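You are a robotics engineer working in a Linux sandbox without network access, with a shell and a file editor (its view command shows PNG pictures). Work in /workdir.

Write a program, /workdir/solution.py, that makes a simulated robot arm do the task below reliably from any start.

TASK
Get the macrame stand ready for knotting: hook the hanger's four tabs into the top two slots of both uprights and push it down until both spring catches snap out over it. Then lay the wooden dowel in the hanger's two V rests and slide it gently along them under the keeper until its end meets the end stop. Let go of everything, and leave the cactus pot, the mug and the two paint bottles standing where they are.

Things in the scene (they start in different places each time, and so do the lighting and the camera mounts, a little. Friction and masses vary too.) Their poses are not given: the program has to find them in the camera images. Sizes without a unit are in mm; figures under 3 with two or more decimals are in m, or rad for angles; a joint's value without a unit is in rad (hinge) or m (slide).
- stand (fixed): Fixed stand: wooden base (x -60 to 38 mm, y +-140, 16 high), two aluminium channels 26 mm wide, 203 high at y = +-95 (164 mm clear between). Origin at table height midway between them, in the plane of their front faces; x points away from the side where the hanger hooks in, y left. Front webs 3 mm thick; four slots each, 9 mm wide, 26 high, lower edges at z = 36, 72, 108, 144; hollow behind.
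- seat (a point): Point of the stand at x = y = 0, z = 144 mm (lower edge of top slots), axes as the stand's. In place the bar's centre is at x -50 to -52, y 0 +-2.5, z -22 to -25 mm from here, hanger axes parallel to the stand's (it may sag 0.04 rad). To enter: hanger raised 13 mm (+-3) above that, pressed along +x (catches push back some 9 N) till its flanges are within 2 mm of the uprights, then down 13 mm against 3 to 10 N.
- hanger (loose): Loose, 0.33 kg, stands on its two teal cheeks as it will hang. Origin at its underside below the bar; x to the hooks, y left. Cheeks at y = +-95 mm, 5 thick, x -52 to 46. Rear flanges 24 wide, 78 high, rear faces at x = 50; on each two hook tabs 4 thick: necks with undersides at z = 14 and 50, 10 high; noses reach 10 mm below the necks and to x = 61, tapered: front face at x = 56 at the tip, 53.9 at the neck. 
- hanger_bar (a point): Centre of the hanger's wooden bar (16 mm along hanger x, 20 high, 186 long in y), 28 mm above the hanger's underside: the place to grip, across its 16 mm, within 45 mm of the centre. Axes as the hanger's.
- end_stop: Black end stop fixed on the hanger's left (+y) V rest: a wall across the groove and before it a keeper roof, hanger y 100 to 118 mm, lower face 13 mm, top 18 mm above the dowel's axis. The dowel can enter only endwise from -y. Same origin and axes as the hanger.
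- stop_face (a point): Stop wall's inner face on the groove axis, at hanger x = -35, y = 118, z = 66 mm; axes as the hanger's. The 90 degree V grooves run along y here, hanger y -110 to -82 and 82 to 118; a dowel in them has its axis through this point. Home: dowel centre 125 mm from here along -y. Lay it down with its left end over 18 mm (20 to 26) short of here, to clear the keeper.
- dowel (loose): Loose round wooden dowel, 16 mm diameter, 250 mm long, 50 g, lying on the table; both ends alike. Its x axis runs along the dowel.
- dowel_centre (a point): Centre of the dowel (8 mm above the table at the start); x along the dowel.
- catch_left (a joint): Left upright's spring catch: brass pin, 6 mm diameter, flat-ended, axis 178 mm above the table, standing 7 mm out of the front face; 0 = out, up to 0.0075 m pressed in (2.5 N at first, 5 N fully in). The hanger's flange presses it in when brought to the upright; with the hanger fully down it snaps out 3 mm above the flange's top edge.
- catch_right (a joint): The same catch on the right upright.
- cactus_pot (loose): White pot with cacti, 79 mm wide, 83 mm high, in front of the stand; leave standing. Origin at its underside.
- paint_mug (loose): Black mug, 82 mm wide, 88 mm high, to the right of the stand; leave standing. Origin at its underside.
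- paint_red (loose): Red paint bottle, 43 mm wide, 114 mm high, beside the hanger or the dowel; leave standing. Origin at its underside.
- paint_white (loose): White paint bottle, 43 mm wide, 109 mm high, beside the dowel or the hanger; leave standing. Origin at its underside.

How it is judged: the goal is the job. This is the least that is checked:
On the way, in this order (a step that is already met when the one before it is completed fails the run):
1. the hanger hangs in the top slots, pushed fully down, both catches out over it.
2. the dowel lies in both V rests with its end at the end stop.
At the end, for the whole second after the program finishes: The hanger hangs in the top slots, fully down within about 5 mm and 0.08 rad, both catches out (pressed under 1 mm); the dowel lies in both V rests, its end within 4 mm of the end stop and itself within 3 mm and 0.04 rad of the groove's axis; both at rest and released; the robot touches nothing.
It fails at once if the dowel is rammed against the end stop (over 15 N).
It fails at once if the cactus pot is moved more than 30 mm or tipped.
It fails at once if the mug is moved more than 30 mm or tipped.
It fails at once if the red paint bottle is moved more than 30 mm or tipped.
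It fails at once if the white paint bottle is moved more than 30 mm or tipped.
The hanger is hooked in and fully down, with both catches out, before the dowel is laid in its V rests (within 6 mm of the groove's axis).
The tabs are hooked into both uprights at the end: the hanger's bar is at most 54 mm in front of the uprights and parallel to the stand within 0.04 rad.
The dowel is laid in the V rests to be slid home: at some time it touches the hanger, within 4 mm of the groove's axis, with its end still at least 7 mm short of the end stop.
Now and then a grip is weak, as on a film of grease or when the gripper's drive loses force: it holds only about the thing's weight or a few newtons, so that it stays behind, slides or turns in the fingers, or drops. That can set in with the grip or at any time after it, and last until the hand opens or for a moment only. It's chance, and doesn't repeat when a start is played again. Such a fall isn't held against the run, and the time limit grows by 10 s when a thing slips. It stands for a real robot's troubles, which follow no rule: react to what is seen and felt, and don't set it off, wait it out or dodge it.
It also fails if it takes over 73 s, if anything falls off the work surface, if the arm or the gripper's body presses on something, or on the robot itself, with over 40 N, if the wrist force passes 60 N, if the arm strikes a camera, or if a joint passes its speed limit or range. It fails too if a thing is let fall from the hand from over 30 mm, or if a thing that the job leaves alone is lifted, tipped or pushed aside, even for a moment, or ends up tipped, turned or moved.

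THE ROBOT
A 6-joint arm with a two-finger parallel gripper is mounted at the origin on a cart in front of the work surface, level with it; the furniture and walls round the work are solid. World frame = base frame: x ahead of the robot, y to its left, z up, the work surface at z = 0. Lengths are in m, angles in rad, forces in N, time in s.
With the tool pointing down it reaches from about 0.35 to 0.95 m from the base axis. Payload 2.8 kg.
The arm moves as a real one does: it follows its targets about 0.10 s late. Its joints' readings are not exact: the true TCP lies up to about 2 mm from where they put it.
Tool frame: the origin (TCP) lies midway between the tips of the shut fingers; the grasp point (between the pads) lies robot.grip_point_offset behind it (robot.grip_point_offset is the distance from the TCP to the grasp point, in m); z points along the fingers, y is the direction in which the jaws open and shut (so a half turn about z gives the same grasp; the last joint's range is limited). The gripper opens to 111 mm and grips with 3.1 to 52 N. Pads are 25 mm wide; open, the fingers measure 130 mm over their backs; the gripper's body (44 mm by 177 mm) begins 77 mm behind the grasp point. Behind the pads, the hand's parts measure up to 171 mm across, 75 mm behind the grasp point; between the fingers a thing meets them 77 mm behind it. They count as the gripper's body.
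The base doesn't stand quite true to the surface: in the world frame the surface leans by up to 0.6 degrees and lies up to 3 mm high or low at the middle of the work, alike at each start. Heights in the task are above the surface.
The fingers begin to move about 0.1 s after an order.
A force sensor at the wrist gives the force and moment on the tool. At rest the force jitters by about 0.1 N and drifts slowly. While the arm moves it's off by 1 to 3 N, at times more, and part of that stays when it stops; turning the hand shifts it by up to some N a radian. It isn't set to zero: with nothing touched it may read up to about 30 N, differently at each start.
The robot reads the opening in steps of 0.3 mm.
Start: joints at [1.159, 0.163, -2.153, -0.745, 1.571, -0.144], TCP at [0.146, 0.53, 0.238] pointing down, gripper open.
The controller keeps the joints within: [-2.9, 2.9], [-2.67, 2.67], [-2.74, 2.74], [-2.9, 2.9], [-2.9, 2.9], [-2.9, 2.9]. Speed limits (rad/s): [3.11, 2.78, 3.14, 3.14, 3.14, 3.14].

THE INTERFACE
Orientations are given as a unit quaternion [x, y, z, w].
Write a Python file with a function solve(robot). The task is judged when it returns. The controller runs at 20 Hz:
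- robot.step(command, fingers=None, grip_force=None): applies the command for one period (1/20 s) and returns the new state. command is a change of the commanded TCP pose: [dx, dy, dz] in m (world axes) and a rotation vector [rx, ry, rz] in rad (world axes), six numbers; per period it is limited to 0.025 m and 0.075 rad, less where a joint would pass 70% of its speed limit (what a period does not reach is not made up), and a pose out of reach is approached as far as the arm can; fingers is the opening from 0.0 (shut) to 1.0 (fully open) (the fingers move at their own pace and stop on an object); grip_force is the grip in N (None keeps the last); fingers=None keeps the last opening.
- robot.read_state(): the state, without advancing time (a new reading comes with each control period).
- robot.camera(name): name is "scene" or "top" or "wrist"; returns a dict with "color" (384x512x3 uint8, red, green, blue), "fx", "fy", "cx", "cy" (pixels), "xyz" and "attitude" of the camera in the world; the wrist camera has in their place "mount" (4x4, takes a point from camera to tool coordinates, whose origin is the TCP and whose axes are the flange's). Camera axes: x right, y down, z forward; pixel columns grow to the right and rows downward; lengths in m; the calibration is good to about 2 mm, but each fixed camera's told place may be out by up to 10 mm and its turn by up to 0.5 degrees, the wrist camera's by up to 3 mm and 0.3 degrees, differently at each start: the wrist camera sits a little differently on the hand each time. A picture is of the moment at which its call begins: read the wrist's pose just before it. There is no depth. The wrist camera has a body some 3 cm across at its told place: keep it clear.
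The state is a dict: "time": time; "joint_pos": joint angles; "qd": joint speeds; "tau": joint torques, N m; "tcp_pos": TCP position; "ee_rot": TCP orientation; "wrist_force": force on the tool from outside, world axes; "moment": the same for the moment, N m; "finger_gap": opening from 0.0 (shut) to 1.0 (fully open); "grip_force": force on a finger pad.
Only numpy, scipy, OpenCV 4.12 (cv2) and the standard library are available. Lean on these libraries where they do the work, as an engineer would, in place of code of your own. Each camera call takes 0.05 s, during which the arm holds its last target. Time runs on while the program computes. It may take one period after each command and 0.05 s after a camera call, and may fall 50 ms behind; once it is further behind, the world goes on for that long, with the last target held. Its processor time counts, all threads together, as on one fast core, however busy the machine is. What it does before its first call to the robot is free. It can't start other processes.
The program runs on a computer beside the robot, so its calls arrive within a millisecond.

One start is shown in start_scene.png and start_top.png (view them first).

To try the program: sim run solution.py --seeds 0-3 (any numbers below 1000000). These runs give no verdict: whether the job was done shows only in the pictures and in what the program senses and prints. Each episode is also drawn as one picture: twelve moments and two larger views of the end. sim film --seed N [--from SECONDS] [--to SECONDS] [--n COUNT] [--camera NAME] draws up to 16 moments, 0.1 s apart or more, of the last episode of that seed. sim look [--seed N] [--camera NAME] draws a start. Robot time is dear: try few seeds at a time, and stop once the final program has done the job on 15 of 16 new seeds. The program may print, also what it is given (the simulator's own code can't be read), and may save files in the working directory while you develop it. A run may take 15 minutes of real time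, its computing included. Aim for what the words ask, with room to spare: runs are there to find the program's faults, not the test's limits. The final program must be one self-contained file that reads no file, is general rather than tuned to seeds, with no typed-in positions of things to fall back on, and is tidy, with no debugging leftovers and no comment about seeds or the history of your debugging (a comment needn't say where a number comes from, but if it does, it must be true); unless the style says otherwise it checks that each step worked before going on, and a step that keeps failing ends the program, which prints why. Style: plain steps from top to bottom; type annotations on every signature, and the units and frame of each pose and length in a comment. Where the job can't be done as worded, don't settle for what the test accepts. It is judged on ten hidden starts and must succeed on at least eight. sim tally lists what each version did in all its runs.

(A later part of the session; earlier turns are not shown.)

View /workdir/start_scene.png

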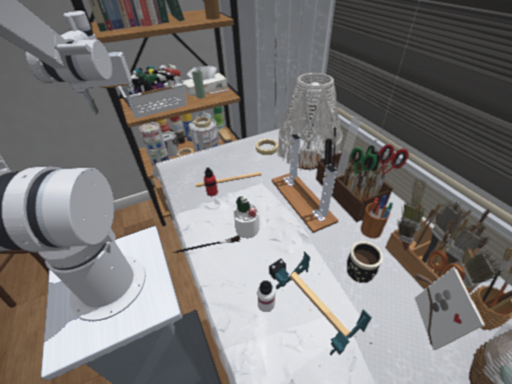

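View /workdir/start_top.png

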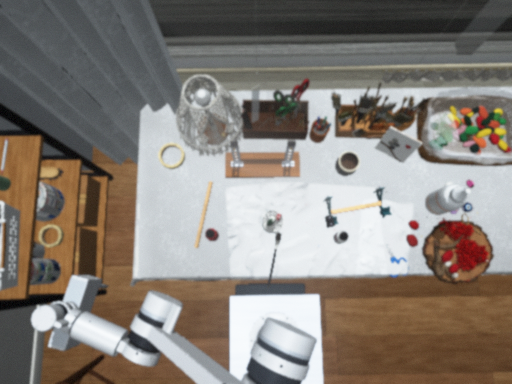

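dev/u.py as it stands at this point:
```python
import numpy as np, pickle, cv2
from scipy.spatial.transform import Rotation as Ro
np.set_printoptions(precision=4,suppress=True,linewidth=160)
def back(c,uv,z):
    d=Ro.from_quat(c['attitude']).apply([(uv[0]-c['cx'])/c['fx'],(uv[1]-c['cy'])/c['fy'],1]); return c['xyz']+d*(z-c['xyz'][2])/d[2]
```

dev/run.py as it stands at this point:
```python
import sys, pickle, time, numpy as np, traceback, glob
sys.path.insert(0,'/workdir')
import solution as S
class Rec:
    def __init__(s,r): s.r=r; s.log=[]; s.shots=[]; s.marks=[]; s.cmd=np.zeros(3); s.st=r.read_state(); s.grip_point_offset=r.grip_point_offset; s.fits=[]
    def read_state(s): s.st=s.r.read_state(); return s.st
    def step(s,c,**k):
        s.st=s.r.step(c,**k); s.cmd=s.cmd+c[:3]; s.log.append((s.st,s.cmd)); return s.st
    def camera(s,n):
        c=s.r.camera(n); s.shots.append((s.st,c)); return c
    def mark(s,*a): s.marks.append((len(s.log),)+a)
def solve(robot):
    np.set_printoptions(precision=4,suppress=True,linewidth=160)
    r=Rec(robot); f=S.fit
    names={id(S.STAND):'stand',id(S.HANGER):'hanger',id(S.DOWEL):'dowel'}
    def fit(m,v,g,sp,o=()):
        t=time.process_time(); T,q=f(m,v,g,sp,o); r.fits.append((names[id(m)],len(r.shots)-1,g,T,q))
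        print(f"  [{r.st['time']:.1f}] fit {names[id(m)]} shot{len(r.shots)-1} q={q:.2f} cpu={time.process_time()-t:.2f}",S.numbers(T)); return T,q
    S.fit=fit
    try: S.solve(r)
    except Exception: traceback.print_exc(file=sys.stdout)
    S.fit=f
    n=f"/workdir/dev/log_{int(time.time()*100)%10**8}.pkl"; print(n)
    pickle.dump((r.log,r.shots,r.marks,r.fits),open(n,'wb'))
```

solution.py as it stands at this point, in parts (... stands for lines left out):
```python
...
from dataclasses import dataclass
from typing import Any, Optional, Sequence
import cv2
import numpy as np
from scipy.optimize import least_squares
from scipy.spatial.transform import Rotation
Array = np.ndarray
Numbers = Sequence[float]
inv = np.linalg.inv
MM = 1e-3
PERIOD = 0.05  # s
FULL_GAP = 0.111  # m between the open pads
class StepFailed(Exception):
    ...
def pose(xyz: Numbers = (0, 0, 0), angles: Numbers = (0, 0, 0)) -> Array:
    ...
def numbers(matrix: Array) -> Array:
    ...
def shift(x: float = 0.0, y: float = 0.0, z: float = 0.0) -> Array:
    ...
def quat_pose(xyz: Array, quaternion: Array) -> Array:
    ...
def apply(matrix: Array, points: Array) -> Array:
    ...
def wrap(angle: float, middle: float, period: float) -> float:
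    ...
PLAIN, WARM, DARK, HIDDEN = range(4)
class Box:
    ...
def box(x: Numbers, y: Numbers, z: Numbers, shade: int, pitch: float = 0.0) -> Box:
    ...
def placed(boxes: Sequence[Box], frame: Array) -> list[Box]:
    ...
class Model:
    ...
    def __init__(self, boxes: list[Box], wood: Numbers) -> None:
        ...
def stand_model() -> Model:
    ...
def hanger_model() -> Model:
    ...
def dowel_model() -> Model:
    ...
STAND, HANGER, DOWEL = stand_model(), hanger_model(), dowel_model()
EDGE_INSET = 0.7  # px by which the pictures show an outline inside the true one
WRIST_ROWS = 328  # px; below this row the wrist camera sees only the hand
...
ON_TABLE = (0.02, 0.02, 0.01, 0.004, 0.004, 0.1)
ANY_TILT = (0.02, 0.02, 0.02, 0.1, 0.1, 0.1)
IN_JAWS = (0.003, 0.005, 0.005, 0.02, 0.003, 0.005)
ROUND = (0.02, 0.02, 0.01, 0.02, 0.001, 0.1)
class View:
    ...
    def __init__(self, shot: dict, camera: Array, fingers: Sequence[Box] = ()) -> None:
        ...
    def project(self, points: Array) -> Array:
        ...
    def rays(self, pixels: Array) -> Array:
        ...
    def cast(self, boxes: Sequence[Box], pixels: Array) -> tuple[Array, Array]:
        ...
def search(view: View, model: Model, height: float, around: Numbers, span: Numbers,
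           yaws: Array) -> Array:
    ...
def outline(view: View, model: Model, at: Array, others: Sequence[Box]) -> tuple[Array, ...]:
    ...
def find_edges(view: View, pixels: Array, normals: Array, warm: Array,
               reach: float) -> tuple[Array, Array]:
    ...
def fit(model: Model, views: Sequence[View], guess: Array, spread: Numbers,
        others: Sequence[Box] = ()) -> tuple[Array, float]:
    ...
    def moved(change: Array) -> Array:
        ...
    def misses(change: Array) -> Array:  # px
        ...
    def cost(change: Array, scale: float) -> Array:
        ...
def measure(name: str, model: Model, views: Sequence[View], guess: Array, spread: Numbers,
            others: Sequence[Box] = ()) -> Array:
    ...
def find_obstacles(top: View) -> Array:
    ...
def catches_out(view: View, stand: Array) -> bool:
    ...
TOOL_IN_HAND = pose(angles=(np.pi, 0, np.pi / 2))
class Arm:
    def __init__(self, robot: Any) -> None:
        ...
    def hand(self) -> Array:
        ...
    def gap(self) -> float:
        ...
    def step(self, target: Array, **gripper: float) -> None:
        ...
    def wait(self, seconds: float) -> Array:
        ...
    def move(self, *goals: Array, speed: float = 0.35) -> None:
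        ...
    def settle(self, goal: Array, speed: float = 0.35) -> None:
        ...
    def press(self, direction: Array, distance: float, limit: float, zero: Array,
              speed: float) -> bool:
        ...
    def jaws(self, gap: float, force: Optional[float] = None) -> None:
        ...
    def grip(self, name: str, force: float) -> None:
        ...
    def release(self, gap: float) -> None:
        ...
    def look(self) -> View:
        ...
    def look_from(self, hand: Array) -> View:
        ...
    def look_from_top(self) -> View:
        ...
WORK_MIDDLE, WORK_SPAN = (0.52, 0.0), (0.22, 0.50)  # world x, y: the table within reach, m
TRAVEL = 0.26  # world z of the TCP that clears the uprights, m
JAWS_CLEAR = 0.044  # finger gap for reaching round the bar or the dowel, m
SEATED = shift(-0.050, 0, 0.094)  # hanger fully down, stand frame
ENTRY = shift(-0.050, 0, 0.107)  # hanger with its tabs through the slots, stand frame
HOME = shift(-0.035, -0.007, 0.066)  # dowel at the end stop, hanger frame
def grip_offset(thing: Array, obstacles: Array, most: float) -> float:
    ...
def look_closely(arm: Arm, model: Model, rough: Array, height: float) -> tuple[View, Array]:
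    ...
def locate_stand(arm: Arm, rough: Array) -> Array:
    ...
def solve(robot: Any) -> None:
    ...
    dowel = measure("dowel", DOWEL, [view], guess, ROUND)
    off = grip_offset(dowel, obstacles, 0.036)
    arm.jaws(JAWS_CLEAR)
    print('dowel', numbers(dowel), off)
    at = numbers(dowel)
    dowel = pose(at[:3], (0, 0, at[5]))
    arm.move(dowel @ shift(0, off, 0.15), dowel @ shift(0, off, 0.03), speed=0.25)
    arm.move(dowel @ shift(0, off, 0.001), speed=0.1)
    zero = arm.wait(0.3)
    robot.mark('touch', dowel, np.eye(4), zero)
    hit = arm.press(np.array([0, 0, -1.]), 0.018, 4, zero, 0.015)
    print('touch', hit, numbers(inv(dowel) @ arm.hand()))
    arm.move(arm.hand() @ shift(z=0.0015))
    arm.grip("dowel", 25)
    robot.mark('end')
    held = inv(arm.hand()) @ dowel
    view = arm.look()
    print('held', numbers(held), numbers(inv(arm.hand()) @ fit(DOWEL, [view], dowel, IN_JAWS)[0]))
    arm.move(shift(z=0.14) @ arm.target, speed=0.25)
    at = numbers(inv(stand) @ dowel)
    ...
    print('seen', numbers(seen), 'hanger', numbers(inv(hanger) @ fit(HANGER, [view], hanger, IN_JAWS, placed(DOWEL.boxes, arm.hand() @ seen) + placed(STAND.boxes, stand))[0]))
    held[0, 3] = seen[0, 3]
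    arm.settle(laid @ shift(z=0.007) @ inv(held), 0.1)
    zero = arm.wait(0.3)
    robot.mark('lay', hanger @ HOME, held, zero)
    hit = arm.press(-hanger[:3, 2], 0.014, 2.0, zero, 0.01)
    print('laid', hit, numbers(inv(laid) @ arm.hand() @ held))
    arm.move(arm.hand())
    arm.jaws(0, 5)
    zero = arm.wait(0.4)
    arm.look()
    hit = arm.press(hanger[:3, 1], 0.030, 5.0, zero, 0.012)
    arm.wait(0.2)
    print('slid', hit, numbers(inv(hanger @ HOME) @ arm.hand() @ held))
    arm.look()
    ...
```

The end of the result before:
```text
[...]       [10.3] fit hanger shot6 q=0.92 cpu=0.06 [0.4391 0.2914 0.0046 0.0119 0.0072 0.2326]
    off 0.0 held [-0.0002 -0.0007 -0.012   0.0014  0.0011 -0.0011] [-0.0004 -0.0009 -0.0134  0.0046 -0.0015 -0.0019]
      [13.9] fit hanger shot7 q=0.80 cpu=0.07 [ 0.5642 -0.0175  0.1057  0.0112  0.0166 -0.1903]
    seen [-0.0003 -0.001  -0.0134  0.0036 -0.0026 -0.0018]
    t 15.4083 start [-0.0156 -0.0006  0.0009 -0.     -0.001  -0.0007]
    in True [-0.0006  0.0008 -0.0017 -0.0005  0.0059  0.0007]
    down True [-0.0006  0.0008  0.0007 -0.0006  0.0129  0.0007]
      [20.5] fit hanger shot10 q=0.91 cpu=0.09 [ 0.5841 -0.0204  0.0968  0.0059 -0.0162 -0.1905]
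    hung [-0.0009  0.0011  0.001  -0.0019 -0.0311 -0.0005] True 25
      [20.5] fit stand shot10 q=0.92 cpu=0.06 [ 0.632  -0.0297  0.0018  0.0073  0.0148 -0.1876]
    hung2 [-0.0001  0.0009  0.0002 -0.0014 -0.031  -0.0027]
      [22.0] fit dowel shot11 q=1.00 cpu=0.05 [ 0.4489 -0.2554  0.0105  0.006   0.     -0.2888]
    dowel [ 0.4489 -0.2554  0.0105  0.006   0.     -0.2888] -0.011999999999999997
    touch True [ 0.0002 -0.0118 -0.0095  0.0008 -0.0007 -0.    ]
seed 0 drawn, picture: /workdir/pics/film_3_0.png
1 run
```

```bash
cd /workdir/dev; ls log_*; cat > pl.py <<'E'
import sys,glob,os; sys.path.insert(0,'..')
from u import *; from solution import *
f=sys.argv[1] if len(sys.argv)>1 and sys.argv[1].endswith('pkl') else max(glob.glob('log_*'),key=os.path.getmtime)
log,shots,marks,fits=pickle.load(open(f,'rb'))
np.set_printoptions(precision=2,suppress=True,linewidth=200)
for m,e in zip(marks,marks[1:]+[(len(log),)]):
    if m[1]=='end' or (len(sys.argv)>2 and m[1] not in sys.argv[2:]): continue
    i,name,F,held,zero=m; print(name); R=F[:3,:3]
    for s,c in log[i-1:e[0]]:
        h=quat_pose(s['tcp_pos'],s['ee_rot'])@inv(TOOL_IN_HAND)
        print(f"{s['time']:.2f}",numbers(inv(F)@h@held)*1e3,'cmd',(c-log[i-1][1])@R*1e3,'F',(s['wrist_force']-zero)@R,'M',(s['moment']-log[i-1][0]['moment'])@R,f"{s['finger_gap']*111:.1f} {s['grip_force']:.0f}")
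E
python3 pl.py
```

View /workdir/pics/film_3_0.png

```text
ls: cannot access 'log_*': No such file or directory
Traceback (most recent call last):
  File "/workdir/dev/pl.py", line 3, in <module>
    f=sys.argv[1] if len(sys.argv)>1 and sys.argv[1].endswith('pkl') else max(glob.glob('log_*'),key=os.path.getmtime)
                                                                          ~~~^^^^^^^^^^^^^^^^^^^^^^^^^^^^^^^^^^^^^^^^^
ValueError: max() iterable argument is empty
```

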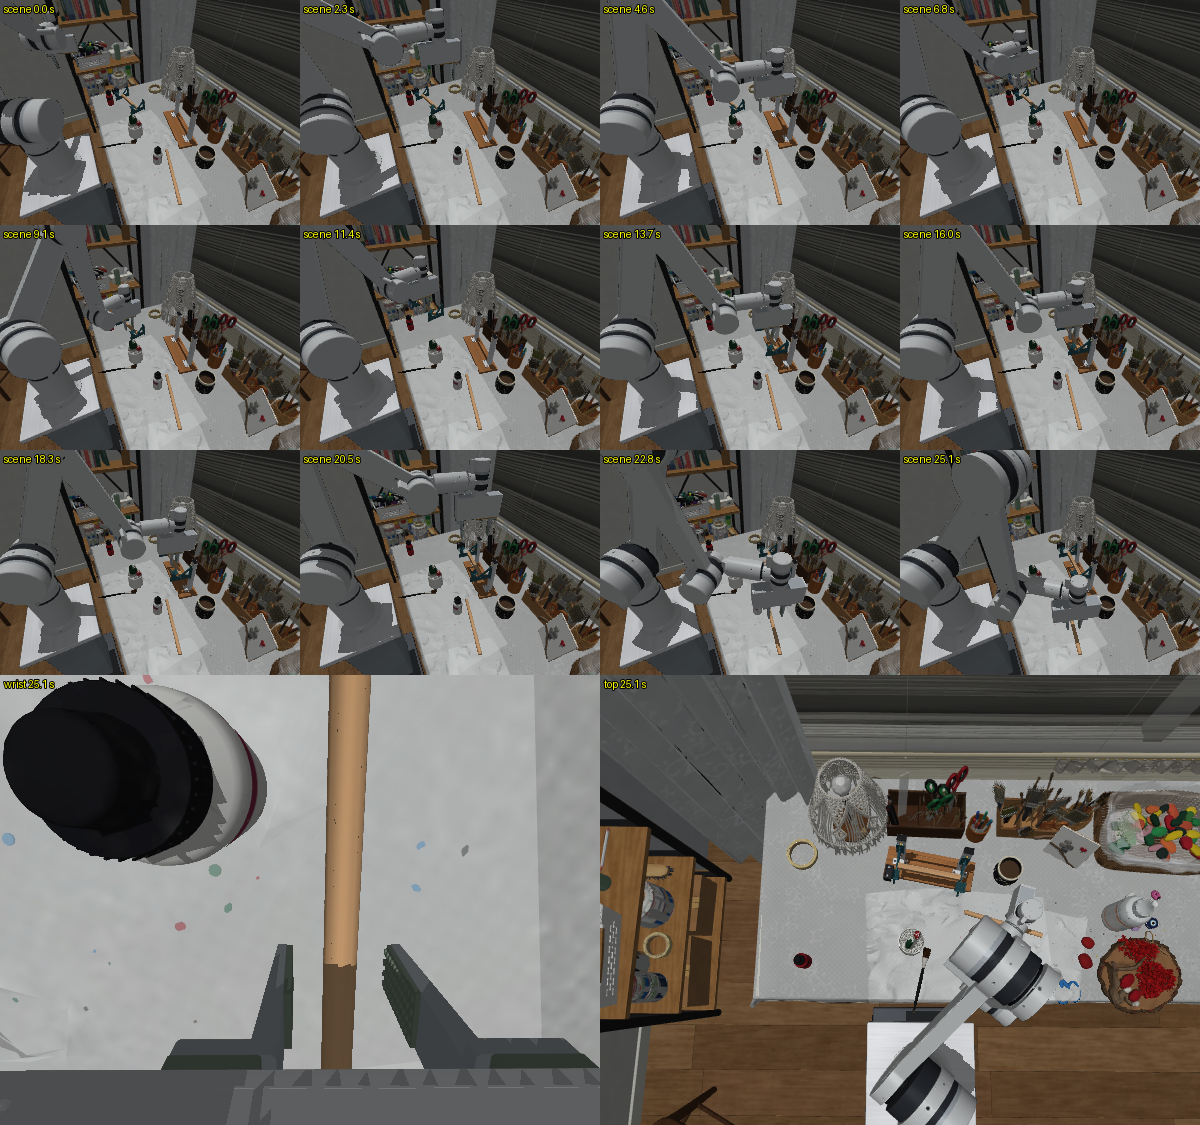

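```bash
cd /workdir; python3 - <<'E'
s=open('solution.py').read()
s=s.replace('''    hit = arm.press(np.array([0, 0, -1.]), 0.018, 4, zero, 0.015)
    print('touch', hit, numbers(inv(dowel) @ arm.hand()))
    arm.move(arm.hand() @ shift(z=0.0015))
''','''    hit = arm.press(np.array([0, 0, -1.]), (inv(dowel) @ arm.hand())[2, 3] + 0.0055, 3, zero, 0.007)
    print('touch', hit, numbers(inv(dowel) @ arm.hand()))
    if hit:
        arm.step(arm.hand() @ shift(z=0.0015))
''').replace("dowel @ shift(0, off, 0.001), speed=0.1","dowel @ shift(0, off, 0.0), speed=0.08")
s=s.replace("    arm.move(arm.hand())\n","    arm.step(arm.hand())\n")
open('solution.py','w').write(s)
s=open('dev/run.py').read()
s=s.replace("    def mark(s,*a): s.marks.append((len(s.log),)+a)","""    def mark(s,*a):
        s.marks.append((len(s.log),)+a)
        if a[0]=='end': s.dump()
    def dump(s): pickle.dump((s.log,s.shots,s.marks,s.fits),open(s.n,'wb'))""")
s=s.replace("    r=Rec(robot); f=S.fit","    r=Rec(robot); f=S.fit; r.n=f'/workdir/dev/log_{int(r.st[\"wrist_force\"][0]*1000)%100000}_{int(time.time())%100000}.pkl'; print(r.n)")
s=s[:s.index("    S.fit=f\n")]+"    finally: S.fit=f; r.dump()\n"
open('dev/run.py','w').write(s)
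E
sim run dev/run.py --seeds 1; cd dev; python3 pl.py
```

```text
seed 1: ran (36.18 s, 0.53 s of it while the program computed)
  peaks (forces smoothed over 0.04 s; joint_speed as a share of its limit): {'wrist_N': 58.82, 'joint_speed': 0.33}
  printed:
    /workdir/dev/log_2451_18773.pkl
      [3.0] fit stand shot1 q=0.96 cpu=0.04 [0.6301 0.0153 0.0016 0.0077 0.0075 0.1709]
      [4.8] fit stand shot3 q=0.94 cpu=0.14 [0.6302 0.0151 0.0009 0.0083 0.0102 0.1709]
      [7.1] fit hanger shot4 q=0.92 cpu=0.04 [ 0.4196 -0.2775  0.0031  0.0017  0.0096 -0.4328]
      [8.0] fit hanger shot5 q=0.92 cpu=0.04 [ 0.4197 -0.2777  0.0026  0.0028  0.0064 -0.4329]
      [10.3] fit hanger shot6 q=0.80 cpu=0.07 [ 0.4173 -0.2764  0.0008  0.0085  0.004  -0.436 ]
    off 0.0 held [-0.0004 -0.0001 -0.0119 -0.0013  0.0007  0.0002] [-0.0032  0.0001 -0.0138  0.0044 -0.0017 -0.0028]
      [13.9] fit hanger shot7 q=0.81 cpu=0.08 [0.5589 0.0022 0.1066 0.0102 0.012  0.1685]
    seen [-0.0031 -0.0004 -0.012  -0.0026 -0.0023 -0.0019]
    t 15.5 start [-0.0161  0.0005 -0.001   0.002   0.0022  0.0001]
    in True [-0.0012  0.0001 -0.0022  0.0002  0.0068 -0.0006]
    down True [-0.0015 -0.0001  0.001   0.0016  0.0137 -0.0007]
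      [20.5] fit hanger shot10 q=0.94 cpu=0.04 [ 0.5811  0.0062  0.0963  0.0105 -0.0208  0.17  ]
    hung [-0.0009  0.0004  0.001   0.0022 -0.031  -0.0006] True 25
      [20.5] fit stand shot10 q=0.96 cpu=0.04 [0.6298 0.015  0.0017 0.0072 0.0084 0.171 ]
    hung2 [-0.0003  0.0003  0.0003  0.0033 -0.0292 -0.0008]
      [22.1] fit dowel shot11 q=1.00 cpu=0.04 [ 0.4399  0.2874  0.0122 -0.0004  0.      0.2499]
    dowel [ 0.4399  0.2874  0.0122 -0.0004  0.      0.2499] 6.938893903907228e-18
    touch False [ 0.0005  0.0002 -0.0033  0.001  -0.0009 -0.    ]
      [25.5] fit dowel shot12 q=1.00 cpu=0.04 [ 0.4373  0.2867  0.0099 -0.0009 -0.      0.2496]
    held [-0.0002 -0.0002  0.0044 -0.0009  0.      0.    ] [-0.0029 -0.0002  0.0022 -0.0018  0.     -0.0003]
      [28.9] fit dowel shot13 q=0.60 cpu=0.07 [ 0.5492 -0.0314  0.1836  0.0125 -0.0186  0.1714]
      [28.9] fit hanger shot13 q=0.95 cpu=0.06 [ 0.5809  0.0061  0.0952  0.0092 -0.0195  0.1735]
    seen [-0.0029 -0.0002  0.0024 -0.0015  0.      0.0002] hanger [-0.0007 -0.0001 -0.0004 -0.0023 -0.0004  0.0037]
    laid True [ 0.0009  0.0011  0.0005 -0.0009 -0.0038  0.0018]
    slid True [ 0.002  -0.0168  0.0009 -0.0017 -0.0034  0.0016]
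      [34.8] fit hanger shot16 q=0.92 cpu=0.08 [ 0.5813  0.0062  0.0961  0.0054 -0.0247  0.1711]
      [34.8] fit dowel shot16 q=1.00 cpu=0.05 [ 0.5494 -0.0241  0.1595 -0.0005 -0.0247  0.1715]
    final [-0.     -0.0171 -0.0015 -0.0058 -0.      0.0004] 34.75
seed 1 drawn, picture: /workdir/pics/film_4_1.png
1 run
insert
15.50 [-16.11   0.52  -0.96   2.02   2.16   0.13] cmd [0. 0. 0.] F [-0.06 -0.05 -0.13] M [0. 0. 0.] 15.7 52
15.55 [-16.11   0.52  -0.96   2.02   2.16   0.13] cmd [ 0.6  0.  -0. ] F [-0.07 -0.05 -0.06] M [-0.01  0.01  0.01] 15.7 52
15.60 [-16.11   0.52  -0.96   2.02   2.16   0.13] cmd [ 1.2  0.  -0. ] F [-0.09 -0.06 -0.05] M [ 0.    0.01 -0.01] 15.7 52
15.65 [-16.11   0.52  -0.98   2.03   2.18   0.13] cmd [ 1.8  0.  -0. ] F [0.02 0.05 0.19] M [-0.   -0.   -0.01] 15.7 52
15.70 [-16.12   0.52  -1.26   2.17   2.62   0.12] cmd [ 2.4  0.  -0. ] F [-0.61 -0.03 -0.6 ] M [0.02 0.06 0.02] 15.7 52
15.75 [-15.39   0.29  -1.2    1.95   1.98  -0.81] cmd [ 3.  0. -0.] F [-0.4   0.52 -0.44] M [ 0.02  0.02 -0.  ] 15.7 52
15.80 [-14.34  -0.04  -0.97   1.6    0.84  -0.85] cmd [ 3.6  0.  -0. ] F [-0.04  0.1  -0.37] M [0.02 0.03 0.  ] 15.7 52
15.85 [-13.55  -0.29  -0.95   1.57   0.74  -1.07] cmd [ 4.2  0.  -0. ] F [-0.2   0.22  0.17] M [-0.01  0.02  0.02] 15.7 52
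15.90 [-13.03  -0.38  -1.11   1.78   1.48  -1.67] cmd [ 4.8  0.  -0. ] F [-0.28 -0.18 -0.29] M [-0.03  0.04  0.02] 15.7 52
15.95 [-12.39  -0.18  -1.15   1.85   1.69  -1.  ] cmd [ 5.4  0.  -0. ] F [-0.29  0.    0.03] M [0.01 0.02 0.02] 15.7 52
16.00 [-11.71   0.04  -1.12   1.84   1.7   -0.7 ] cmd [ 6.  0. -0.] F [-0.46 -0.24  0.07] M [0.01 0.05 0.01] 15.7 52
16.05 [-11.15   0.21  -1.15   1.85   1.97  -1.03] cmd [ 6.6  0.  -0. ] F [-2.15 -0.14  0.22] M [-0.04  0.32 -0.17] 15.7 52
16.10 [-10.55   0.18  -1.1    1.33   2.05  -0.58] cmd [ 7.2  0.  -0. ] F [-1.73  0.09  1.37] M [-0.05  0.2  -0.08] 15.7 52
16.15 [-9.79  0.14 -0.93  0.98  1.68 -0.18] cmd [ 7.8  0.  -0. ] F [-1.4   0.07  1.33] M [-0.11  0.17 -0.11] 15.7 52
16.20 [-9.11  0.13 -0.84  0.9   1.54 -0.35] cmd [ 8.4  0.  -0. ] F [-2.21  0.32  1.63] M [-0.08  0.22 -0.11] 15.7 52
16.25 [-8.5   0.13 -0.82  0.86  1.54 -0.41] cmd [ 9.  0. -0.] F [-2.97  0.19  2.44] M [-0.12  0.38 -0.12] 15.7 52
16.30 [-8.26  0.09 -1.05  0.68  2.51 -0.14] cmd [ 9.6  0.  -0. ] F [-8.97  1.29  5.54] M [ 0.05  1.17 -0.14] 15.7 52
16.35 [-7.87  0.08 -1.14  0.55  2.83 -0.37] cmd [10.2  0.  -0. ] F [-11.88   1.11   7.77] M [ 0.11  1.57 -0.11] 15.7 52
16.40 [-7.46  0.09 -1.2   0.57  3.12 -0.47] cmd [10.8  0.  -0. ] F [-14.57   0.91   9.43] M [ 0.11  2.04 -0.13] 15.7 52
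16.45 [-7.01  0.13 -1.24  0.74  3.33 -0.62] cmd [11.4  0.  -0. ] F [-13.74   2.19   9.83] M [ 0.31  1.84 -0.2 ] 15.7 52
16.50 [-6.32  0.07 -1.12  0.54  3.02 -0.52] cmd [12.  0. -0.] F [-13.24   0.76   7.88] M [ 0.06  1.8  -0.1 ] 15.7 52
16.55 [-5.75  0.04 -1.15  0.53  3.17 -0.23] cmd [12.6  0.  -0. ] F [-13.76   0.52   8.11] M [-0.05  1.8  -0.05] 15.7 52
16.60 [-5.14  0.01 -1.16  0.53  3.15  0.04] cmd [13.2  0.  -0. ] F [-13.08   0.31   7.86] M [-0.06  1.73 -0.  ] 15.7 52
16.65 [-4.47 -0.01 -1.14  0.56  3.02  0.11] cmd [13.8  0.  -0. ] F [-9.39  0.05  4.73] M [-0.04  1.19  0.14] 15.7 52
16.70 [-3.82  0.04 -1.17  0.65  3.07 -0.17] cmd [14.4  0.  -0. ] F [-8.6   0.78  4.22] M [0.07 0.99 0.03] 15.7 52
16.75 [-3.17  0.06 -1.2   0.6   3.05 -0.14] cmd [15.  0. -0.] F [-8.97  0.44  4.78] M [-0.01  1.   -0.01] 15.7 52
16.80 [-2.57  0.06 -1.22  0.59  3.07 -0.16] cmd [15.6  0.  -0. ] F [-9.2   0.2   4.67] M [-0.    1.06  0.01] 15.7 52
16.85 [-1.99  0.05 -1.24  0.6   3.13 -0.16] cmd [16.2  0.  -0. ] F [-9.52  0.37  4.84] M [ 0.01  1.11 -0.01] 15.7 52
16.90 [-1.43  0.05 -1.26  0.61  3.19 -0.18] cmd [16.8  0.  -0. ] F [-9.65  0.25  4.95] M [0.01 1.16 0.  ] 15.7 52
16.95 [-1.1   0.12 -1.45  0.72  3.92 -0.51] cmd [17.4  0.  -0. ] F [-17.24   1.24   8.41] M [ 0.25  2.53 -0.12] 15.7 52
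17.00 [-1.23  0.09 -1.89  0.38  5.68 -0.48] cmd [17.4  0.  -0. ] F [-22.45   1.7   13.23] M [ 0.31  3.44 -0.11] 15.7 52
17.05 [-1.24  0.07 -2.1   0.18  6.46 -0.51] cmd [17.4  0.  -0. ] F [-25.92   1.97  15.63] M [ 0.4   4.11 -0.12] 15.7 52
17.10 [-1.24  0.07 -2.17  0.18  6.7  -0.54] cmd [17.4  0.  -0. ] F [-26.58   2.33  16.08] M [ 0.43  4.25 -0.1 ] 15.7 52
17.15 [-1.24  0.07 -2.17  0.19  6.74 -0.57] cmd [17.4  0.  -0. ] F [-26.4    2.16  16.07] M [ 0.43  4.24 -0.11] 15.7 52
17.20 [-1.24  0.07 -2.17  0.2   6.75 -0.58] cmd [17.4  0.  -0. ] F [-26.43   2.    16.1 ] M [ 0.44  4.23 -0.09] 15.7 52
17.25 [-1.24  0.07 -2.17  0.19  6.75 -0.58] cmd [17.4  0.  -0. ] F [-26.43   2.15  16.11] M [ 0.43  4.23 -0.09] 15.7 52
17.35 [-1.24  0.07 -2.17  0.19  6.76 -0.58] cmd [17.4 -0.  -0.6] F [-26.55   2.24  15.96] M [ 0.45  4.23 -0.1 ] 15.7 52
17.40 [-1.25  0.07 -2.19  0.2   6.79 -0.59] cmd [17.4 -0.  -1.2] F [-26.03   1.97  15.29] M [ 0.39  4.21 -0.09] 15.7 52
17.45 [-1.34  0.07 -2.57  0.32  7.39 -0.61] cmd [17.4 -0.  -1.8] F [-24.15   0.89  15.23] M [ 0.14  3.76 -0.08] 15.7 52
17.50 [-1.32  0.14 -3.21  0.82  8.18 -0.59] cmd [17.4 -0.  -2.4] F [-12.06   0.43   7.55] M [ 0.05  1.58 -0.09] 15.7 52
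17.55 [-1.37  0.15 -4.08  1.19  9.44 -0.58] cmd [17.4 -0.  -3. ] F [-9.79 -0.23  6.04] M [-0.1   1.12 -0.07] 15.7 52
17.60 [-1.61  0.22 -5.13  1.74 11.09 -0.57] cmd [17.4 -0.  -3.6] F [-9.38 -0.16  6.52] M [-0.04  1.02 -0.02] 15.7 52
17.65 [-1.94  0.31 -6.18  2.26 12.83 -0.57] cmd [17.4 -0.  -4.2] F [-9.61 -0.54  5.84] M [-0.09  1.04 -0.02] 15.7 52
17.70 [-1.84  0.31 -6.8   2.33 12.82 -0.54] cmd [17.4 -0.  -4.8] F [-9.06  0.77  5.39] M [0.09 1.04 0.01] 15.7 52
17.75 [-1.74  0.24 -7.36  2.19 12.71 -0.53] cmd [17.4 -0.  -5.4] F [-8.48 -0.35  2.73] M [-0.14  1.07  0.08] 15.7 52
17.80 [-1.54  0.23 -7.86  2.23 12.32 -0.72] cmd [17.4 -0.  -6. ] F [-6.5   1.42  3.77] M [ 0.09  0.72 -0.11] 15.7 52
17.85 [-1.36  0.17 -8.32  2.09 11.92 -0.72] cmd [17.4 -0.  -6.6] F [-7.76  1.51  5.19] M [ 0.14  0.92 -0.1 ] 15.7 52
17.90 [-1.26  0.11 -8.81  1.96 11.74 -0.72] cmd [17.4 -0.  -7.2] F [-12.22   1.88   7.88] M [ 0.22  1.71 -0.12] 15.7 52
17.95 [-1.24  0.07 -9.36  1.91 11.93 -0.72] cmd [17.4 -0.  -7.8] F [-17.16   1.85  10.97] M [ 0.24  2.6  -0.1 ] 15.7 52
18.00 [-1.23  0.04 -9.87  1.87 12.09 -0.73] cmd [17.4 -0.  -8.4] F [-22.38   2.3   14.54] M [ 0.33  3.63 -0.1 ] 15.7 52
18.05 [ -1.22   0.01 -10.38   1.82  12.24  -0.74] cmd [17.4 -0.  -9. ] F [-27.2    2.75  17.57] M [ 0.42  4.56 -0.11] 15.7 52
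18.10 [ -1.21  -0.03 -10.89   1.75  12.39  -0.74] cmd [17.4 -0.  -9.6] F [-32.97   4.19  22.72] M [ 0.75  5.74 -0.11] 15.7 52
18.15 [ -1.28  -0.06 -11.4    1.59  12.8   -0.72] cmd [17.4 -0.  -9.6] F [-45.15   7.67  31.44] M [ 1.42  8.2  -0.13] 15.7 52
18.20 [ -1.42  -0.07 -11.83   1.59  13.44  -0.71] cmd [17.4 -0.  -9.6] F [-47.92   8.21  33.99] M [ 1.55  8.72 -0.15] 16.0 52
18.25 [ -1.47  -0.07 -12.     1.59  13.69  -0.72] cmd [17.4 -0.  -9.6] F [-48.76   8.29  33.91] M [ 1.61  8.91 -0.17] 16.0 52
18.30 [ -1.46  -0.07 -12.     1.58  13.69  -0.71] cmd [17.4 -0.  -9.6] F [-49.13   8.48  34.04] M [ 1.61  8.95 -0.15] 16.0 52
18.35 [ -1.46  -0.07 -12.     1.59  13.69  -0.71] cmd [17.4 -0.  -9.6] F [-48.99   8.36  34.09] M [ 1.61  8.96 -0.15] 16.0 52
18.40 [ -1.46  -0.07 -12.     1.59  13.69  -0.71] cmd [17.4 -0.  -9.6] F [-48.96   8.41  33.92] M [ 1.62  8.95 -0.15] 16.0 52
touch
24.30 [-0.49  0.23 -0.69  1.2   2.25 -0.05] cmd [0. 0. 0.] F [ 0.07 -0.08  0.15] M [0. 0. 0.] 44.0 0
24.35 [-0.46  0.17 -0.68  0.93  2.15 -0.05] cmd [ 0.    0.   -0.35] F [-0.21 -0.15  0.25] M [ 0.01 -0.02 -0.02] 44.0 0
24.40 [-0.39  0.08 -0.66  0.51  1.99 -0.04] cmd [ 0.   0.  -0.7] F [ 0.09  0.08 -0.22] M [-0.02 -0.01 -0.  ] 44.0 0
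24.45 [-0.25  0.1  -0.58  0.57  1.62 -0.04] cmd [ 0.    0.   -1.05] F [-0.28  0.05 -0.23] M [-0.02 -0.   -0.01] 44.0 0
24.50 [ 0.27  0.2  -0.14  0.93 -0.34 -0.03] cmd [ 0.   0.  -1.4] F [ 0.41  0.08 -0.23] M [-0.01 -0.02 -0.  ] 44.0 0
24.55 [ 0.67  0.27  0.17  1.17 -1.72 -0.03] cmd [ 0.    0.   -1.75] F [ 0.3   0.06 -0.34] M [-0.   -0.01  0.  ] 44.0 0
24.60 [ 0.98  0.32  0.41  1.36 -2.77 -0.03] cmd [ 0.   0.  -2.1] F [-0.03  0.1  -0.25] M [-0.03 -0.02 -0.02] 44.0 0
24.65 [ 1.3   0.38  0.66  1.56 -3.86 -0.03] cmd [ 0.    0.   -2.45] F [ 0.14  0.4  -0.32] M [ 0.   -0.02 -0.02] 44.0 0
24.70 [ 1.6   0.44  0.86  1.75 -4.93 -0.03] cmd [ 0.   0.  -2.8] F [0.19 0.38 0.13] M [ 0.01 -0.02 -0.01] 44.0 0
24.75 [ 1.7   0.45  0.64  1.8  -5.24 -0.03] cmd [ 0.    0.   -3.15] F [ 0.36  0.31 -0.24] M [-0.   -0.01 -0.  ] 44.0 0
24.80 [ 1.53  0.42 -0.02  1.69 -4.61 -0.03] cmd [ 0.   0.  -3.5] F [ 0.15  0.28 -0.19] M [-0.02 -0.02 -0.01] 44.0 0
24.85 [ 1.21  0.36 -0.92  1.49 -3.51 -0.03] cmd [ 0.    0.   -3.85] F [ 0.3  -0.23  0.23] M [-0.01 -0.01 -0.  ] 44.0 0
24.90 [ 0.88  0.31 -1.84  1.29 -2.38 -0.02] cmd [ 0.   0.  -4.2] F [ 0.23  0.1  -0.41] M [-0.    0.   -0.01] 44.0 0
24.95 [ 0.62  0.26 -2.65  1.12 -1.48 -0.02] cmd [ 0.    0.   -4.55] F [ 0.24  0.18 -0.29] M [-0.02 -0.02 -0.02] 44.0 0
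25.00 [ 0.45  0.23 -3.31  1.02 -0.9  -0.02] cmd [ 0.   0.  -4.9] F [ 0.32 -0.19 -0.11] M [-0.02 -0.01 -0.02] 44.0 0
25.05 [ 0.37  0.21 -3.82  0.97 -0.59 -0.02] cmd [ 0.   0.  -4.9] F [ 0.05  0.05 -0.08] M [-0.01 -0.02 -0.01] 44.0 0
25.10 [ 0.27  0.2  -4.22  0.91 -0.25 -0.02] cmd [ 0.   0.  -4.9] F [ 0.36 -0.   -0.06] M [-0.01  0.   -0.  ] 44.0 0
25.15 [ 0.2   0.18 -4.43  0.86  0.01 -0.02] cmd [ 0.   0.  -4.9] F [0.22 0.03 0.05] M [-0.01 -0.02 -0.  ] 41.4 0
25.20 [ 0.21  0.18 -4.44  0.87 -0.02 -0.02] cmd [ 0.   0.  -4.9] F [0.32 0.08 0.08] M [-0.   -0.03 -0.  ] 36.4 0
25.25 [ 0.22  0.19 -4.43  0.88 -0.07 -0.02] cmd [ 0.   0.  -4.9] F [0.41 0.09 0.12] M [-0.02 -0.02 -0.01] 30.7 0
25.30 [ 0.22  0.19 -4.43  0.88 -0.07 -0.02] cmd [ 0.   0.  -4.9] F [0.23 0.16 0.07] M [ 0.   -0.02 -0.01] 24.6 0
25.35 [ 0.24  0.19 -4.41  0.88 -0.13 -0.02] cmd [ 0.   0.  -4.9] F [ 0.72 -0.18  0.57] M [-0.02 -0.13 -0.01] 18.6 0
25.40 [ 0.21  0.18 -4.43  0.87 -0.06 -0.02] cmd [ 0.   0.  -4.9] F [ 0.33  0.08 -0.42] M [-0.01 -0.03 -0.01] 15.5 25
25.45 [ 0.21  0.19 -4.44  0.88 -0.05 -0.02] cmd [ 0.   0.  -4.9] F [ 0.29  0.01 -0.55] M [-0.01 -0.03 -0.01] 15.5 25
25.50 [ 0.21  0.19 -4.44  0.87 -0.05 -0.02] cmd [ 0.   0.  -4.9] F [ 0.13 -0.02 -0.69] M [-0.   -0.   -0.02] 15.5 25
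lay
30.55 [  1.26 -22.64   9.13  -0.18  -4.29   2.48] cmd [0. 0. 0.] F [0.01 0.   0.16] M [0. 0. 0.] 15.5 25
30.60 [  1.26 -22.64   9.12  -0.17  -4.29   2.48] cmd [-0.   0.  -0.5] F [ 0.09  0.06 -0.05] M [-0.02  0.01  0.  ] 15.5 25
30.65 [  0.94 -22.53   8.87   0.06  -3.69   2.46] cmd [-0.  0. -1.] F [-0.01  0.04  0.24] M [-0.01  0.02  0.01] 15.5 25
30.70 [  0.88 -22.5    8.9   -0.26  -4.52   2.48] cmd [-0.   0.  -1.5] F [-0.09  0.11 -0.13] M [-0.02  0.01 -0.01] 15.5 25
30.75 [  1.06 -22.57   9.14  -0.82  -5.91   2.52] cmd [-0.  0. -2.] F [-0.37 -0.03  0.01] M [-0.01  0.01  0.01] 15.5 25
30.80 [  1.28 -22.65   9.38  -1.32  -7.19   2.54] cmd [-0.   0.  -2.5] F [-0.06 -0.28  0.33] M [-0.03 -0.    0.01] 15.5 25
30.85 [  1.49 -22.73   9.64  -1.83  -8.48   2.57] cmd [-0.  0. -3.] F [-0.23 -0.33  0.19] M [-0.01 -0.   -0.  ] 15.5 25
30.90 [  1.7  -22.8    9.75  -2.27  -9.6    2.6 ] cmd [-0.   0.  -3.5] F [-0.14 -0.39  0.33] M [-0.    0.01 -0.02] 15.5 25
30.95 [  1.76 -22.84   9.31  -2.33  -9.75   2.6 ] cmd [-0.  0. -4.] F [ 0.02 -0.4   0.17] M [-0. -0.  0.] 15.5 25
31.00 [  1.64 -22.81   8.31  -1.98  -8.86   2.58] cmd [-0.   0.  -4.5] F [ 0.03 -0.56  0.33] M [-0.01  0.    0.01] 15.5 25
31.05 [  1.39 -22.86   7.03  -1.88  -7.28   2.55] cmd [-0.  0. -5.] F [-0.25 -0.13 -0.07] M [-0.02 -0.   -0.01] 15.5 25
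31.10 [  1.14 -22.88   5.73  -1.71  -5.72   2.52] cmd [-0.   0.  -5.5] F [ 0.32 -0.34 -0.1 ] M [-0.  0.  0.] 15.5 25
31.15 [  0.98 -22.84   4.6   -1.28  -4.62   2.49] cmd [-0.  0. -6.] F [-0.21  0.03 -0.03] M [-0.   -0.01  0.02] 15.5 25
31.20 [  0.88 -22.82   3.68  -1.    -3.92   2.48] cmd [-0.   0.  -6.5] F [0.08 0.09 0.35] M [-0.01 -0.01 -0.  ] 15.5 25
31.25 [  0.84 -22.82   2.96  -0.86  -3.57   2.47] cmd [-0.  0. -7.] F [ 0.07 -0.1   0.28] M [-0.01  0.01 -0.01] 15.5 25
31.30 [  0.83 -22.83   2.38  -0.82  -3.45   2.47] cmd [-0.   0.  -7.5] F [-0.07 -0.5   0.34] M [-0.01  0.    0.01] 15.5 25
31.35 [  0.84 -22.84   1.87  -0.82  -3.46   2.47] cmd [-0.  0. -8.] F [-0.13 -0.36  0.47] M [-0.    0.01 -0.01] 15.5 25
31.40 [  0.86 -22.86   1.38  -0.84  -3.5    2.33] cmd [-0.   0.  -8.5] F [-0.42 -0.24  0.8 ] M [-0.01  0.01 -0.02] 15.5 25
31.45 [  0.9  -22.88   0.93  -0.89  -3.64   1.79] cmd [-0.  0. -9.] F [-0.95  0.09  1.58] M [ 0.01  0.1  -0.03] 15.5 25
31.50 [  0.93 -22.89   0.47  -0.94  -3.77   1.79] cmd [-0.   0.  -9.5] F [-1.54  0.58  2.71] M [ 0.06  0.21 -0.07] 15.5 25
31.55 [  0.83 -22.95  -0.    -1.26  -3.53   1.81] cmd [ 0.37  0.26 -7.72] F [-9.14  3.59 11.7 ] M [ 0.68  1.79 -0.07] 15.5 25
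31.60 [  0.78 -23.01  -0.15  -1.4   -3.22   1.79] cmd [ 0.37  0.26 -7.72] F [-2.37 -0.47  4.02] M [-0.02  0.4   0.  ] 15.7 5
31.65 [  0.77 -23.01  -0.16  -1.4   -3.2    1.79] cmd [ 0.37  0.26 -7.72] F [-2.29 -0.31  4.1 ] M [-0.07  0.36 -0.  ] 15.7 5
31.70 [  0.77 -23.01  -0.16  -1.4   -3.2    1.79] cmd [ 0.37  0.26 -7.72] F [-2.34 -0.55  4.07] M [-0.06  0.37  0.  ] 15.7 5
31.75 [  0.77 -23.01  -0.16  -1.4   -3.2    1.79] cmd [ 0.37  0.26 -7.72] F [-2.17 -0.56  3.83] M [-0.06  0.37 -0.01] 15.7 5
31.80 [  0.77 -23.01  -0.16  -1.4   -3.2    1.79] cmd [ 0.37  0.26 -7.72] F [-2.23 -0.41  3.81] M [-0.05  0.37  0.  ] 15.7 5
31.85 [  0.77 -23.01  -0.17  -1.4   -3.19   1.79] cmd [ 0.37  0.26 -7.72] F [-2.2  -0.28  3.85] M [-0.05  0.36 -0.01] 15.7 5
31.90 [  0.77 -23.01  -0.16  -1.4   -3.2    1.79] cmd [ 0.37  0.26 -7.72] F [-2.28 -0.66  3.74] M [-0.05  0.38 -0.01] 15.7 5
31.95 [  0.77 -23.01  -0.16  -1.4   -3.2    1.79] cmd [ 0.37  0.26 -7.72] F [-2.28 -0.52  3.94] M [-0.05  0.36  0.01] 15.7 5
32.00 [  0.77 -23.01  -0.16  -1.4   -3.2    1.79] cmd [ 0.37  0.26 -7.72] F [-2.14 -0.55  3.94] M [-0.06  0.37 -0.01] 15.7 5
32.10 [  0.66 -22.97  -0.28  -1.2   -2.65   1.37] cmd [ 0.37  0.86 -7.72] F [-1.25 -1.22  3.81] M [-0.19  0.16  0.01] 15.7 5
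32.15 [  0.45 -22.66  -0.54  -0.88  -1.53   1.26] cmd [ 0.37  1.46 -7.72] F [-3.39 -3.73  4.74] M [-0.67  0.61 -0.01] 15.7 5
32.20 [  0.4  -22.21  -0.67  -0.8   -0.91   1.34] cmd [ 0.37  2.06 -7.72] F [-5.3  -5.08  5.2 ] M [-0.95  0.99  0.01] 15.7 5
32.25 [  0.5  -21.7   -0.52  -0.78  -1.01   1.33] cmd [ 0.37  2.66 -7.72] F [-5.45 -4.61  4.45] M [-0.84  1.01  0.01] 15.7 5
32.30 [  0.7  -21.11  -0.24  -0.85  -1.5    1.42] cmd [ 0.37  3.26 -7.72] F [-4.35 -3.69  3.46] M [-0.66  0.82 -0.01] 15.7 5
32.35 [  0.91 -20.49  -0.02  -0.94  -1.89   1.57] cmd [ 0.37  3.86 -7.72] F [-4.09 -3.1   3.28] M [-0.59  0.75 -0.  ] 15.7 5
32.40 [  1.08 -19.9    0.13  -1.07  -2.15   1.69] cmd [ 0.37  4.46 -7.72] F [-4.26 -3.58  3.21] M [-0.66  0.84 -0.  ] 15.7 5
32.45 [  1.23 -19.36   0.25  -1.2   -2.34   1.7 ] cmd [ 0.37  5.06 -7.72] F [-5.04 -3.94  3.95] M [-0.8   0.97 -0.01] 15.7 5
32.50 [  1.37 -18.86   0.36  -1.31  -2.51   1.66] cmd [ 0.37  5.66 -7.72] F [-5.63 -4.64  4.46] M [-0.9   1.09  0.01] 15.7 5
32.55 [  1.51 -18.38   0.48  -1.41  -2.7    1.57] cmd [ 0.37  6.26 -7.72] F [-6.22 -5.03  4.9 ] M [-0.96  1.16  0.01] 15.7 5
32.60 [  1.65 -17.9    0.61  -1.51  -2.91   1.47] cmd [ 0.37  6.86 -7.72] F [-6.42 -5.56  4.91] M [-1.01  1.23  0.01] 15.7 5
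32.65 [  1.79 -17.4    0.73  -1.59  -3.11   1.41] cmd [ 0.37  6.86 -7.72] F [-6.54 -5.58  5.16] M [-1.05  1.3   0.02] 15.7 5
32.70 [  1.9  -17.03   0.83  -1.63  -3.29   1.55] cmd [ 0.37  6.86 -7.72] F [-6.63 -5.31  5.39] M [-1.02  1.27  0.01] 15.7 5
32.75 [  1.95 -16.87   0.88  -1.65  -3.39   1.62] cmd [ 0.37  6.86 -7.72] F [-6.77 -5.55  5.35] M [-1.01  1.26  0.01] 15.7 5
32.80 [  1.96 -16.84   0.89  -1.68  -3.39   1.6 ] cmd [ 0.37  6.86 -7.72] F [-6.54 -5.57  5.3 ] M [-1.06  1.26  0.01] 15.7 5
32.90 [  1.95 -16.84   0.89  -1.68  -3.39   1.55] cmd [ 0.37  6.86 -7.72] F [-6.51 -5.47  5.08] M [-1.08  1.26  0.02] 15.7 5
32.95 [  1.95 -16.84   0.89  -1.68  -3.39   1.54] cmd [ 0.37  6.86 -7.72] F [-6.71 -5.52  5.35] M [-1.06  1.27  0.02] 15.7 5
33.00 [  2.19 -16.18   0.88   0.55  -4.23   1.83] cmd [ 0.37  6.86 -7.72] F [-0.54 -0.1   1.1 ] M [-0.    0.03  0.01] 18.6 0
33.05 [  2.26 -15.89   0.88   0.82  -4.33   2.25] cmd [ 0.37  6.86 -7.72] F [-0.17 -0.4   1.13] M [-0.   -0.02  0.01] 23.3 0
33.10 [  2.29 -15.78   0.88   0.82  -4.32   2.46] cmd [ 0.37  6.86 -7.72] F [-0.4  -0.3   0.83] M [ 0.   -0.01  0.01] 29.1 0
33.15 [  2.29 -15.76   0.87   0.82  -4.32   2.49] cmd [ 0.37  6.86 -7.72] F [-0.35 -0.52  0.95] M [-0.01 -0.01  0.01] 35.1 0
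33.20 [  2.02 -15.66   0.75   0.97  -3.95   2.48] cmd [ 0.37  6.86 -7.72] F [-0.25 -0.61  0.86] M [ 0.   -0.    0.02] 40.6 0
```

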